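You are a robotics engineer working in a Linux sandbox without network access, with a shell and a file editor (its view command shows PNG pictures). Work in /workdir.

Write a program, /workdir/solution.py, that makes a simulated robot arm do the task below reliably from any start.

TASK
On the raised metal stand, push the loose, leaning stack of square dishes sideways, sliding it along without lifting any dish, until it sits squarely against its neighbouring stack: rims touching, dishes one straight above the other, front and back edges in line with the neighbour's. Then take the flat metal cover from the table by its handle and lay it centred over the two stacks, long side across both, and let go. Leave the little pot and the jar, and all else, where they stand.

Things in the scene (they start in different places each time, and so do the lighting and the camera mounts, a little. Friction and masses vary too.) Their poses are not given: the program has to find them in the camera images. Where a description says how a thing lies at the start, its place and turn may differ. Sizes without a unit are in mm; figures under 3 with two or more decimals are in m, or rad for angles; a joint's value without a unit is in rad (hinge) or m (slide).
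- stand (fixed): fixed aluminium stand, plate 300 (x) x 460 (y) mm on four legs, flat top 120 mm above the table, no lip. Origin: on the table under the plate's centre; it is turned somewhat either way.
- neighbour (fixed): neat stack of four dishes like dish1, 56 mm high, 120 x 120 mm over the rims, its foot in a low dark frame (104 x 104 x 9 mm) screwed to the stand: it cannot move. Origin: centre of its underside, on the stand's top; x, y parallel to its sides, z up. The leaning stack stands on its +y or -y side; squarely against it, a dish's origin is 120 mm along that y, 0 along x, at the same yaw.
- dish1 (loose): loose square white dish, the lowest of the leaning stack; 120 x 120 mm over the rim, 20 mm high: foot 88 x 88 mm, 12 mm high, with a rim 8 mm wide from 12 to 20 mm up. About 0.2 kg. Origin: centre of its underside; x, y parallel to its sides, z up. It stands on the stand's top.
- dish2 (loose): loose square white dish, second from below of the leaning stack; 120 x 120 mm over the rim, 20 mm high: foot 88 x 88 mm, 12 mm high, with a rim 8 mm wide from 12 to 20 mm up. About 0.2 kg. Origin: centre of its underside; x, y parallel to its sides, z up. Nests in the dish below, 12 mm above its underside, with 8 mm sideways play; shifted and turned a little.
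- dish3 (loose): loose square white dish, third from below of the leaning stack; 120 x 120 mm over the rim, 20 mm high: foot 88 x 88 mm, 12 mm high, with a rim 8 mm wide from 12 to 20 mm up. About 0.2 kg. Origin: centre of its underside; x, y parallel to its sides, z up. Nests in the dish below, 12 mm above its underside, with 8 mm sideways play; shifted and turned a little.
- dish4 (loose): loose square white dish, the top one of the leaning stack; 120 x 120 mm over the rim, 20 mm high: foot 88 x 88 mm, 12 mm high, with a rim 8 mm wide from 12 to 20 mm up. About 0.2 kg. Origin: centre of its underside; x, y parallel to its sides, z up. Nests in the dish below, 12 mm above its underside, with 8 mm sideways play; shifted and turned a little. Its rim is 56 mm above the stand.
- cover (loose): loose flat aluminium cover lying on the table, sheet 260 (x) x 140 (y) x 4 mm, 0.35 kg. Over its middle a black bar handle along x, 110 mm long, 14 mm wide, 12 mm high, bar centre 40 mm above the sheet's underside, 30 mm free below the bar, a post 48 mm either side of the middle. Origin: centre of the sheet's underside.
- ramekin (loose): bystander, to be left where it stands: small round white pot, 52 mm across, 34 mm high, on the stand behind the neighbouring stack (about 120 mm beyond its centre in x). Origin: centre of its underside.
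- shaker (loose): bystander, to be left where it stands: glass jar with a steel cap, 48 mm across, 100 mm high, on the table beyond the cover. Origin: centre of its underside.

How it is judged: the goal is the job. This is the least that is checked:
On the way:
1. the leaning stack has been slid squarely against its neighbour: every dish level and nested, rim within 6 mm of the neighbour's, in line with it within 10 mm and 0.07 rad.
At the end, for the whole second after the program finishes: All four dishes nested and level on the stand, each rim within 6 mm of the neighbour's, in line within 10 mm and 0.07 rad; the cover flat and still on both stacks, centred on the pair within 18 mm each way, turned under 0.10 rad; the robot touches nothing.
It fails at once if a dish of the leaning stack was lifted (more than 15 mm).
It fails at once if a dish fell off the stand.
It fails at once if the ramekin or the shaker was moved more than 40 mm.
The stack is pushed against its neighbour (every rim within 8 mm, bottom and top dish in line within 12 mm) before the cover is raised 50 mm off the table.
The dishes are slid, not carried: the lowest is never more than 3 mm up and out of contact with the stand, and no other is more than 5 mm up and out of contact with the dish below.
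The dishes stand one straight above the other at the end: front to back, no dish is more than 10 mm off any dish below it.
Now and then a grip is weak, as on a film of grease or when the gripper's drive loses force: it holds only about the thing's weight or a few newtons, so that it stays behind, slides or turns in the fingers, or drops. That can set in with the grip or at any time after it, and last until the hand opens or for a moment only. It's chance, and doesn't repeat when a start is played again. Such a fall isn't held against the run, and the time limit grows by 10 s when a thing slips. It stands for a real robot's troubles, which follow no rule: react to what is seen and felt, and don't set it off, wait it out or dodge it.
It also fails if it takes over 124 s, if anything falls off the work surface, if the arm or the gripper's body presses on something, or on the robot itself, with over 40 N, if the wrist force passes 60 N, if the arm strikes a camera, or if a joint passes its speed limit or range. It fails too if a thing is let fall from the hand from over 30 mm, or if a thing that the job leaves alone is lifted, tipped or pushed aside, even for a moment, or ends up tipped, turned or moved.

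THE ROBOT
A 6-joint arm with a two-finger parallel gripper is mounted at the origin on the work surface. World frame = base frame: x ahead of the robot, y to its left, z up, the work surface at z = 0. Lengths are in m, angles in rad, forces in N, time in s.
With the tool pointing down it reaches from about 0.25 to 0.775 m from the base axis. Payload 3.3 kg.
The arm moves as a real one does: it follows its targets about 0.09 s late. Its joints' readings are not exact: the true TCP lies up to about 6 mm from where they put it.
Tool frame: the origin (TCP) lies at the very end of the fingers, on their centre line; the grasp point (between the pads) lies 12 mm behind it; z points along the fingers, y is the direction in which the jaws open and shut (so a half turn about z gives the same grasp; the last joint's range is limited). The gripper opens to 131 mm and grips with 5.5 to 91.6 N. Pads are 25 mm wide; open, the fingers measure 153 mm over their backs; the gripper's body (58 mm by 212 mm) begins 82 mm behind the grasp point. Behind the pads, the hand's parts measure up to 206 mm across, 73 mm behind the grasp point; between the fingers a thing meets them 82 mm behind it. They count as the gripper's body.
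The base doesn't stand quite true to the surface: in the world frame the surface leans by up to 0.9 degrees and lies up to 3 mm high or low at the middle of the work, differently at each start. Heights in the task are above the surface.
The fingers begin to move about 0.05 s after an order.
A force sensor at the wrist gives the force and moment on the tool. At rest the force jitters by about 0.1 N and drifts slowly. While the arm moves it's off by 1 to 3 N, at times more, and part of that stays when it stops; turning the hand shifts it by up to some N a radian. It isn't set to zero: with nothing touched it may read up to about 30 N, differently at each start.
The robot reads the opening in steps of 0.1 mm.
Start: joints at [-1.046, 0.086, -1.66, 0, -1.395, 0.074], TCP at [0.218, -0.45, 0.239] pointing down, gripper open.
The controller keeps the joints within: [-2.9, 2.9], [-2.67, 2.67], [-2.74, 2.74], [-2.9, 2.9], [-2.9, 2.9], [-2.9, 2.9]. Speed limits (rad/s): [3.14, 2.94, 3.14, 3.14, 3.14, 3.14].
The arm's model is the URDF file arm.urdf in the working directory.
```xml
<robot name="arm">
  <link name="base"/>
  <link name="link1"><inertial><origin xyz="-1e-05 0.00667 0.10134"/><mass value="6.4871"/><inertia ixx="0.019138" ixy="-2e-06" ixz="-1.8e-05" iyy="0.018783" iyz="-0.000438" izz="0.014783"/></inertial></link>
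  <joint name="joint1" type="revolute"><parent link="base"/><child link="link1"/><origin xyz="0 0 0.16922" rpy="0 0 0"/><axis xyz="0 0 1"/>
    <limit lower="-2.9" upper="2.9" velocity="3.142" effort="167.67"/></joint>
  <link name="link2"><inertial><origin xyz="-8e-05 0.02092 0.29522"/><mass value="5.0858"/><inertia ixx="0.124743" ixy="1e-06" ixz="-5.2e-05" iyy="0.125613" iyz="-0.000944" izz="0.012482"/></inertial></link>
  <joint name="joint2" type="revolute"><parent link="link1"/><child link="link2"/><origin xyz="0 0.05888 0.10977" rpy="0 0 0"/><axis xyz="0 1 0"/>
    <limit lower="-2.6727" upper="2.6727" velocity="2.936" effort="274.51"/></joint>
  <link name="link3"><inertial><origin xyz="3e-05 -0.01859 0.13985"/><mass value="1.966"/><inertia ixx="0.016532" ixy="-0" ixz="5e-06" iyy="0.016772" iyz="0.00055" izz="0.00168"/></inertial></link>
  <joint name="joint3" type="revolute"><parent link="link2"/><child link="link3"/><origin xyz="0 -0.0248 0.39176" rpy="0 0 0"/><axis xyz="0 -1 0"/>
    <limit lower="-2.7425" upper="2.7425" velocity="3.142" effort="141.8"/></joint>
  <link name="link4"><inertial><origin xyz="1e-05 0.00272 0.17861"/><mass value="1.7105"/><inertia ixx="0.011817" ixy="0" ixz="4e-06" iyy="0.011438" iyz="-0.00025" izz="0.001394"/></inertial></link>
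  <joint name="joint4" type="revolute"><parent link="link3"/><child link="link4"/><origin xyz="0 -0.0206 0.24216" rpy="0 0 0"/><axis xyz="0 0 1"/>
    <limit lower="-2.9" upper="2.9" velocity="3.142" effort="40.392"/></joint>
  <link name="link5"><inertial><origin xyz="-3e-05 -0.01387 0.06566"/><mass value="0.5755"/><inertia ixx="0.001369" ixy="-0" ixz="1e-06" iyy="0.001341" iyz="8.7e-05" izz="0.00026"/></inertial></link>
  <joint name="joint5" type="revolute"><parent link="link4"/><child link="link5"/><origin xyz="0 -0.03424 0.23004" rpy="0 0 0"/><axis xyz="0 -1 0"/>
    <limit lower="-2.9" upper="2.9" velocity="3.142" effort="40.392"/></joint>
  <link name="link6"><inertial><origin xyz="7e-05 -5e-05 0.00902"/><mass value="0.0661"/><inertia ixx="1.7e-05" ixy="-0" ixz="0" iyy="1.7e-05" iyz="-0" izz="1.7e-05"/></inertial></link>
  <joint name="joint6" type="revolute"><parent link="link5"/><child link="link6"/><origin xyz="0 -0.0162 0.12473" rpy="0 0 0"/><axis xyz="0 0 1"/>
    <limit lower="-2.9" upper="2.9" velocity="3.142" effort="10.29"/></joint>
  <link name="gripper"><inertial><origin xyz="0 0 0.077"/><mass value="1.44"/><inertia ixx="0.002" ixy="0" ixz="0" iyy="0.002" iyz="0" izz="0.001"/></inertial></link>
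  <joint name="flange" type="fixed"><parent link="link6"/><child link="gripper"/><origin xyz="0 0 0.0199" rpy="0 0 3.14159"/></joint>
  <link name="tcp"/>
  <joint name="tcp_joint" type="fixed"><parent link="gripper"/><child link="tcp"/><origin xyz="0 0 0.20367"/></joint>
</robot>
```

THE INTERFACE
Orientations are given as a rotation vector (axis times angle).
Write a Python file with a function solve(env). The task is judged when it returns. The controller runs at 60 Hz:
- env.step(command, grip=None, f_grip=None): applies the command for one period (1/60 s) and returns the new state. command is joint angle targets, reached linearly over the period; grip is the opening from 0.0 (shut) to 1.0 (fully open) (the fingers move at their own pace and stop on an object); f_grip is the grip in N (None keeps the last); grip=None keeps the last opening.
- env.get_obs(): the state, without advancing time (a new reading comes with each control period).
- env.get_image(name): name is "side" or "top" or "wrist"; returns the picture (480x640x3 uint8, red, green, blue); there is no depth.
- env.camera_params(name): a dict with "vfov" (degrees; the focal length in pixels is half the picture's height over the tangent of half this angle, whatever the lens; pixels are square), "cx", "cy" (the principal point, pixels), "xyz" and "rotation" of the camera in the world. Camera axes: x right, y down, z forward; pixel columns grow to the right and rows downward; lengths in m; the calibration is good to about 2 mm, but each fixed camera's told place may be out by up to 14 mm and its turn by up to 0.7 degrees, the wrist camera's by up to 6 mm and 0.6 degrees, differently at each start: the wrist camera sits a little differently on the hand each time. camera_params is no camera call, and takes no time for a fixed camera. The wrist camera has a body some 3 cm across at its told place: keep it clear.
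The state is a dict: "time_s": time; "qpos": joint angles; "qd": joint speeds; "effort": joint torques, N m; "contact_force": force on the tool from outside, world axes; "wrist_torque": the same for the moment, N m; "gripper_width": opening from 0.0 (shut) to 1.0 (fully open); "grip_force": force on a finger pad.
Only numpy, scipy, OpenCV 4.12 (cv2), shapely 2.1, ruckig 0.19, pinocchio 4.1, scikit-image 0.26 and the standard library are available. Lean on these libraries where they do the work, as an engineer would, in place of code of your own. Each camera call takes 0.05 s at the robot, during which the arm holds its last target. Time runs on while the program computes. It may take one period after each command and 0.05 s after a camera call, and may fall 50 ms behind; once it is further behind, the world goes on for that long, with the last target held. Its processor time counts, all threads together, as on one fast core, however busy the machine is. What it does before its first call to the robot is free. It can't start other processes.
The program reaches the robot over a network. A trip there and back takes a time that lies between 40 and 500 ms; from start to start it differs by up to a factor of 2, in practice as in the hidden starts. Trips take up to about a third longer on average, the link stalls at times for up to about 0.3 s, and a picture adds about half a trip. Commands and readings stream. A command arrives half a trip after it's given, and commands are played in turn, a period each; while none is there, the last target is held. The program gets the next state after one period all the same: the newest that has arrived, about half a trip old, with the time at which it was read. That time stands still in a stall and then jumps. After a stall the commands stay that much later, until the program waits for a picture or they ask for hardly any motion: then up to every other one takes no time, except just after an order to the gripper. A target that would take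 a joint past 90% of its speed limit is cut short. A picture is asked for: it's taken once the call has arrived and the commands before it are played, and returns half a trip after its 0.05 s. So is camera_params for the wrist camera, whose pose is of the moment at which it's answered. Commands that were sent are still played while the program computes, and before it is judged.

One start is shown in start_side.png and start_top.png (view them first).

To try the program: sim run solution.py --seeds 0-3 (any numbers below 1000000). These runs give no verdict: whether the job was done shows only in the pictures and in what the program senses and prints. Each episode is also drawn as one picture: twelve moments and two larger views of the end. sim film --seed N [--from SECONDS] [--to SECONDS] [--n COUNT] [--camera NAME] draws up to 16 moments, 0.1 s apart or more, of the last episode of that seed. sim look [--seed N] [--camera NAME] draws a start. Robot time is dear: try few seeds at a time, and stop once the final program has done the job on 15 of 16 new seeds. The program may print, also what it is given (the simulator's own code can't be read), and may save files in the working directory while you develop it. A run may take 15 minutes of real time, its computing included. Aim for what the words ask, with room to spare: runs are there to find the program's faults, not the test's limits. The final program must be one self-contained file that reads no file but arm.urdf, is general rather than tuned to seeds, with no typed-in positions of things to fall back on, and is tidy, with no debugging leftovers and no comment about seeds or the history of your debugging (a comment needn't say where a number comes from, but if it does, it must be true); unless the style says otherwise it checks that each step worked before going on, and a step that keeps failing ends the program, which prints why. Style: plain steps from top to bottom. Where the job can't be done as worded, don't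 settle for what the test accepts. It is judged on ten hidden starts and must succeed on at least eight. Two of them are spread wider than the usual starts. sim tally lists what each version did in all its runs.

View /workdir/start_side.png

View /workdir/start_top.png

```bash
cd /workdir; ls -la; cat arm.urdf | head -50; sim --help; sim run --help; sim look --help; sim film --help; nproc
```

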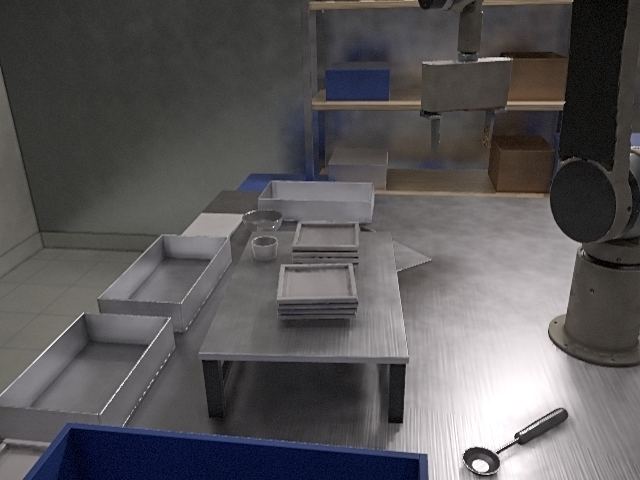

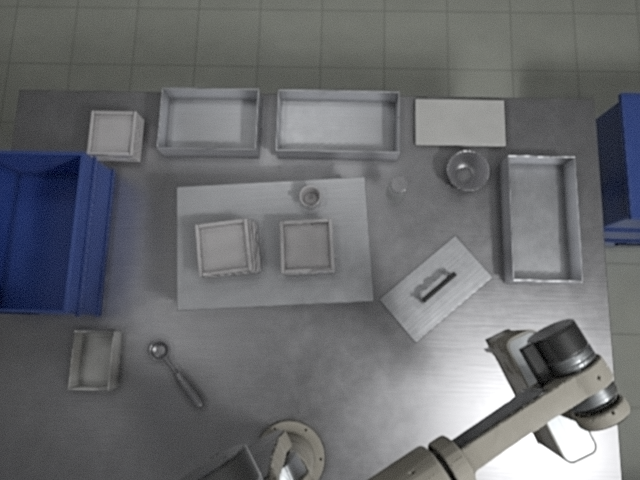

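```text
total 804
drwxr-xr-x  3 agent agent   4096 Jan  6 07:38 .
drwxr-xr-x 23 root  root    4096 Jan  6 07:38 ..
-rw-r--r--  1 agent agent   3051 Jan  1  1970 arm.urdf
drwxr-xr-x  2 agent agent   4096 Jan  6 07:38 pics
-rw-r--r--  1 agent agent 402557 Jan  1  1970 start_side.png
-rw-r--r--  1 agent agent 399206 Jan  1  1970 start_top.png
<robot name="arm">
  <link name="base"/>
  <link name="link1"><inertial><origin xyz="-1e-05 0.00667 0.10134"/><mass value="6.4871"/><inertia ixx="0.019138" ixy="-2e-06" ixz="-1.8e-05" iyy="0.018783" iyz="-0.000438" izz="0.014783"/></inertial></link>
  <joint name="joint1" type="revolute"><parent link="base"/><child link="link1"/><origin xyz="0 0 0.16922" rpy="0 0 0"/><axis xyz="0 0 1"/>
    <limit lower="-2.9" upper="2.9" velocity="3.142" effort="167.67"/></joint>
  <link name="link2"><inertial><origin xyz="-8e-05 0.02092 0.29522"/><mass value="5.0858"/><inertia ixx="0.124743" ixy="1e-06" ixz="-5.2e-05" iyy="0.125613" iyz="-0.000944" izz="0.012482"/></inertial></link>
  <joint name="joint2" type="revolute"><parent link="link1"/><child link="link2"/><origin xyz="0 0.05888 0.10977" rpy="0 0 0"/><axis xyz="0 1 0"/>
    <limit lower="-2.6727" upper="2.6727" velocity="2.936" effort="274.51"/></joint>
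  <link name="link3"><inertial><origin xyz="3e-05 -0.01859 0.13985"/><mass value="1.966"/><inertia ixx="0.016532" ixy="-0" ixz="5e-06" iyy="0.016772" iyz="0.00055" izz="0.00168"/></inertial></link>
  <joint name="joint3" type="revolute"><parent link="link2"/><child link="link3"/><origin xyz="0 -0.0248 0.39176" rpy="0 0 0"/><axis xyz="0 -1 0"/>
    <limit lower="-2.7425" upper="2.7425" velocity="3.142" effort="141.8"/></joint>
  <link name="link4"><inertial><origin xyz="1e-05 0.00272 0.17861"/><mass value="1.7105"/><inertia ixx="0.011817" ixy="0" ixz="4e-06" iyy="0.011438" iyz="-0.00025" izz="0.001394"/></inertial></link>
  <joint name="joint4" type="revolute"><parent link="link3"/><child link="link4"/><origin xyz="0 -0.0206 0.24216" rpy="0 0 0"/><axis xyz="0 0 1"/>
    <limit lower="-2.9" upper="2.9" velocity="3.142" effort="40.392"/></joint>
  <link name="link5"><inertial><origin xyz="-3e-05 -0.01387 0.06566"/><mass value="0.5755"/><inertia ixx="0.001369" ixy="-0" ixz="1e-06" iyy="0.001341" iyz="8.7e-05" izz="0.00026"/></inertial></link>
  <joint name="joint5" type="revolute"><parent link="link4"/><child link="link5"/><origin xyz="0 -0.03424 0.23004" rpy="0 0 0"/><axis xyz="0 -1 0"/>
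    <limit lower="-2.9" upper="2.9" velocity="3.142" effort="40.392"/></joint>
  <link name="link6"><inertial><origin xyz="7e-05 -5e-05 0.00902"/><mass value="0.0661"/><inertia ixx="1.7e-05" ixy="-0" ixz="0" iyy="1.7e-05" iyz="-0" izz="1.7e-05"/></inertial></link>
  <joint name="joint6" type="revolute"><parent link="link5"/><child link="link6"/><origin xyz="0 -0.0162 0.12473" rpy="0 0 0"/><axis xyz="0 0 1"/>
    <limit lower="-2.9" upper="2.9" velocity="3.142" effort="10.29"/></joint>
  <link name="gripper"><inertial><origin xyz="0 0 0.077"/><mass value="1.44"/><inertia ixx="0.002" ixy="0" ixz="0" iyy="0.002" iyz="0" izz="0.001"/></inertial></link>
  <joint name="flange" type="fixed"><parent link="link6"/><child link="gripper"/><origin xyz="0 0 0.0199" rpy="0 0 3.14159"/></joint>
  <link name="tcp"/>
  <joint name="tcp_joint" type="fixed"><parent link="gripper"/><child link="tcp"/><origin xyz="0 0 0.20367"/></joint>
</robot>usage: sim [-h] {run,look,film,tally} ...

positional arguments:
  {run,look,film,tally}

options:
  -h, --help            show this help message and exit
usage: sim run [-h] [--seeds SEEDS] [--film] program

positional arguments:
  program

options:
  -h, --help     show this help message and exit
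  --seeds SEEDS
  --film
usage: sim look [-h] [--seed SEED] [--camera CAMERA]

options:
  -h, --help       show this help message and exit
  --seed SEED
  --camera CAMERA
usage: sim film [-h] [--seed SEED] [--from START] [--to STOP] [--n N]
                [--camera CAMERA]

options:
  -h, --help       show this help message and exit
  --seed SEED
  --from START
  --to STOP
  --n N
  --camera CAMERA
4
```

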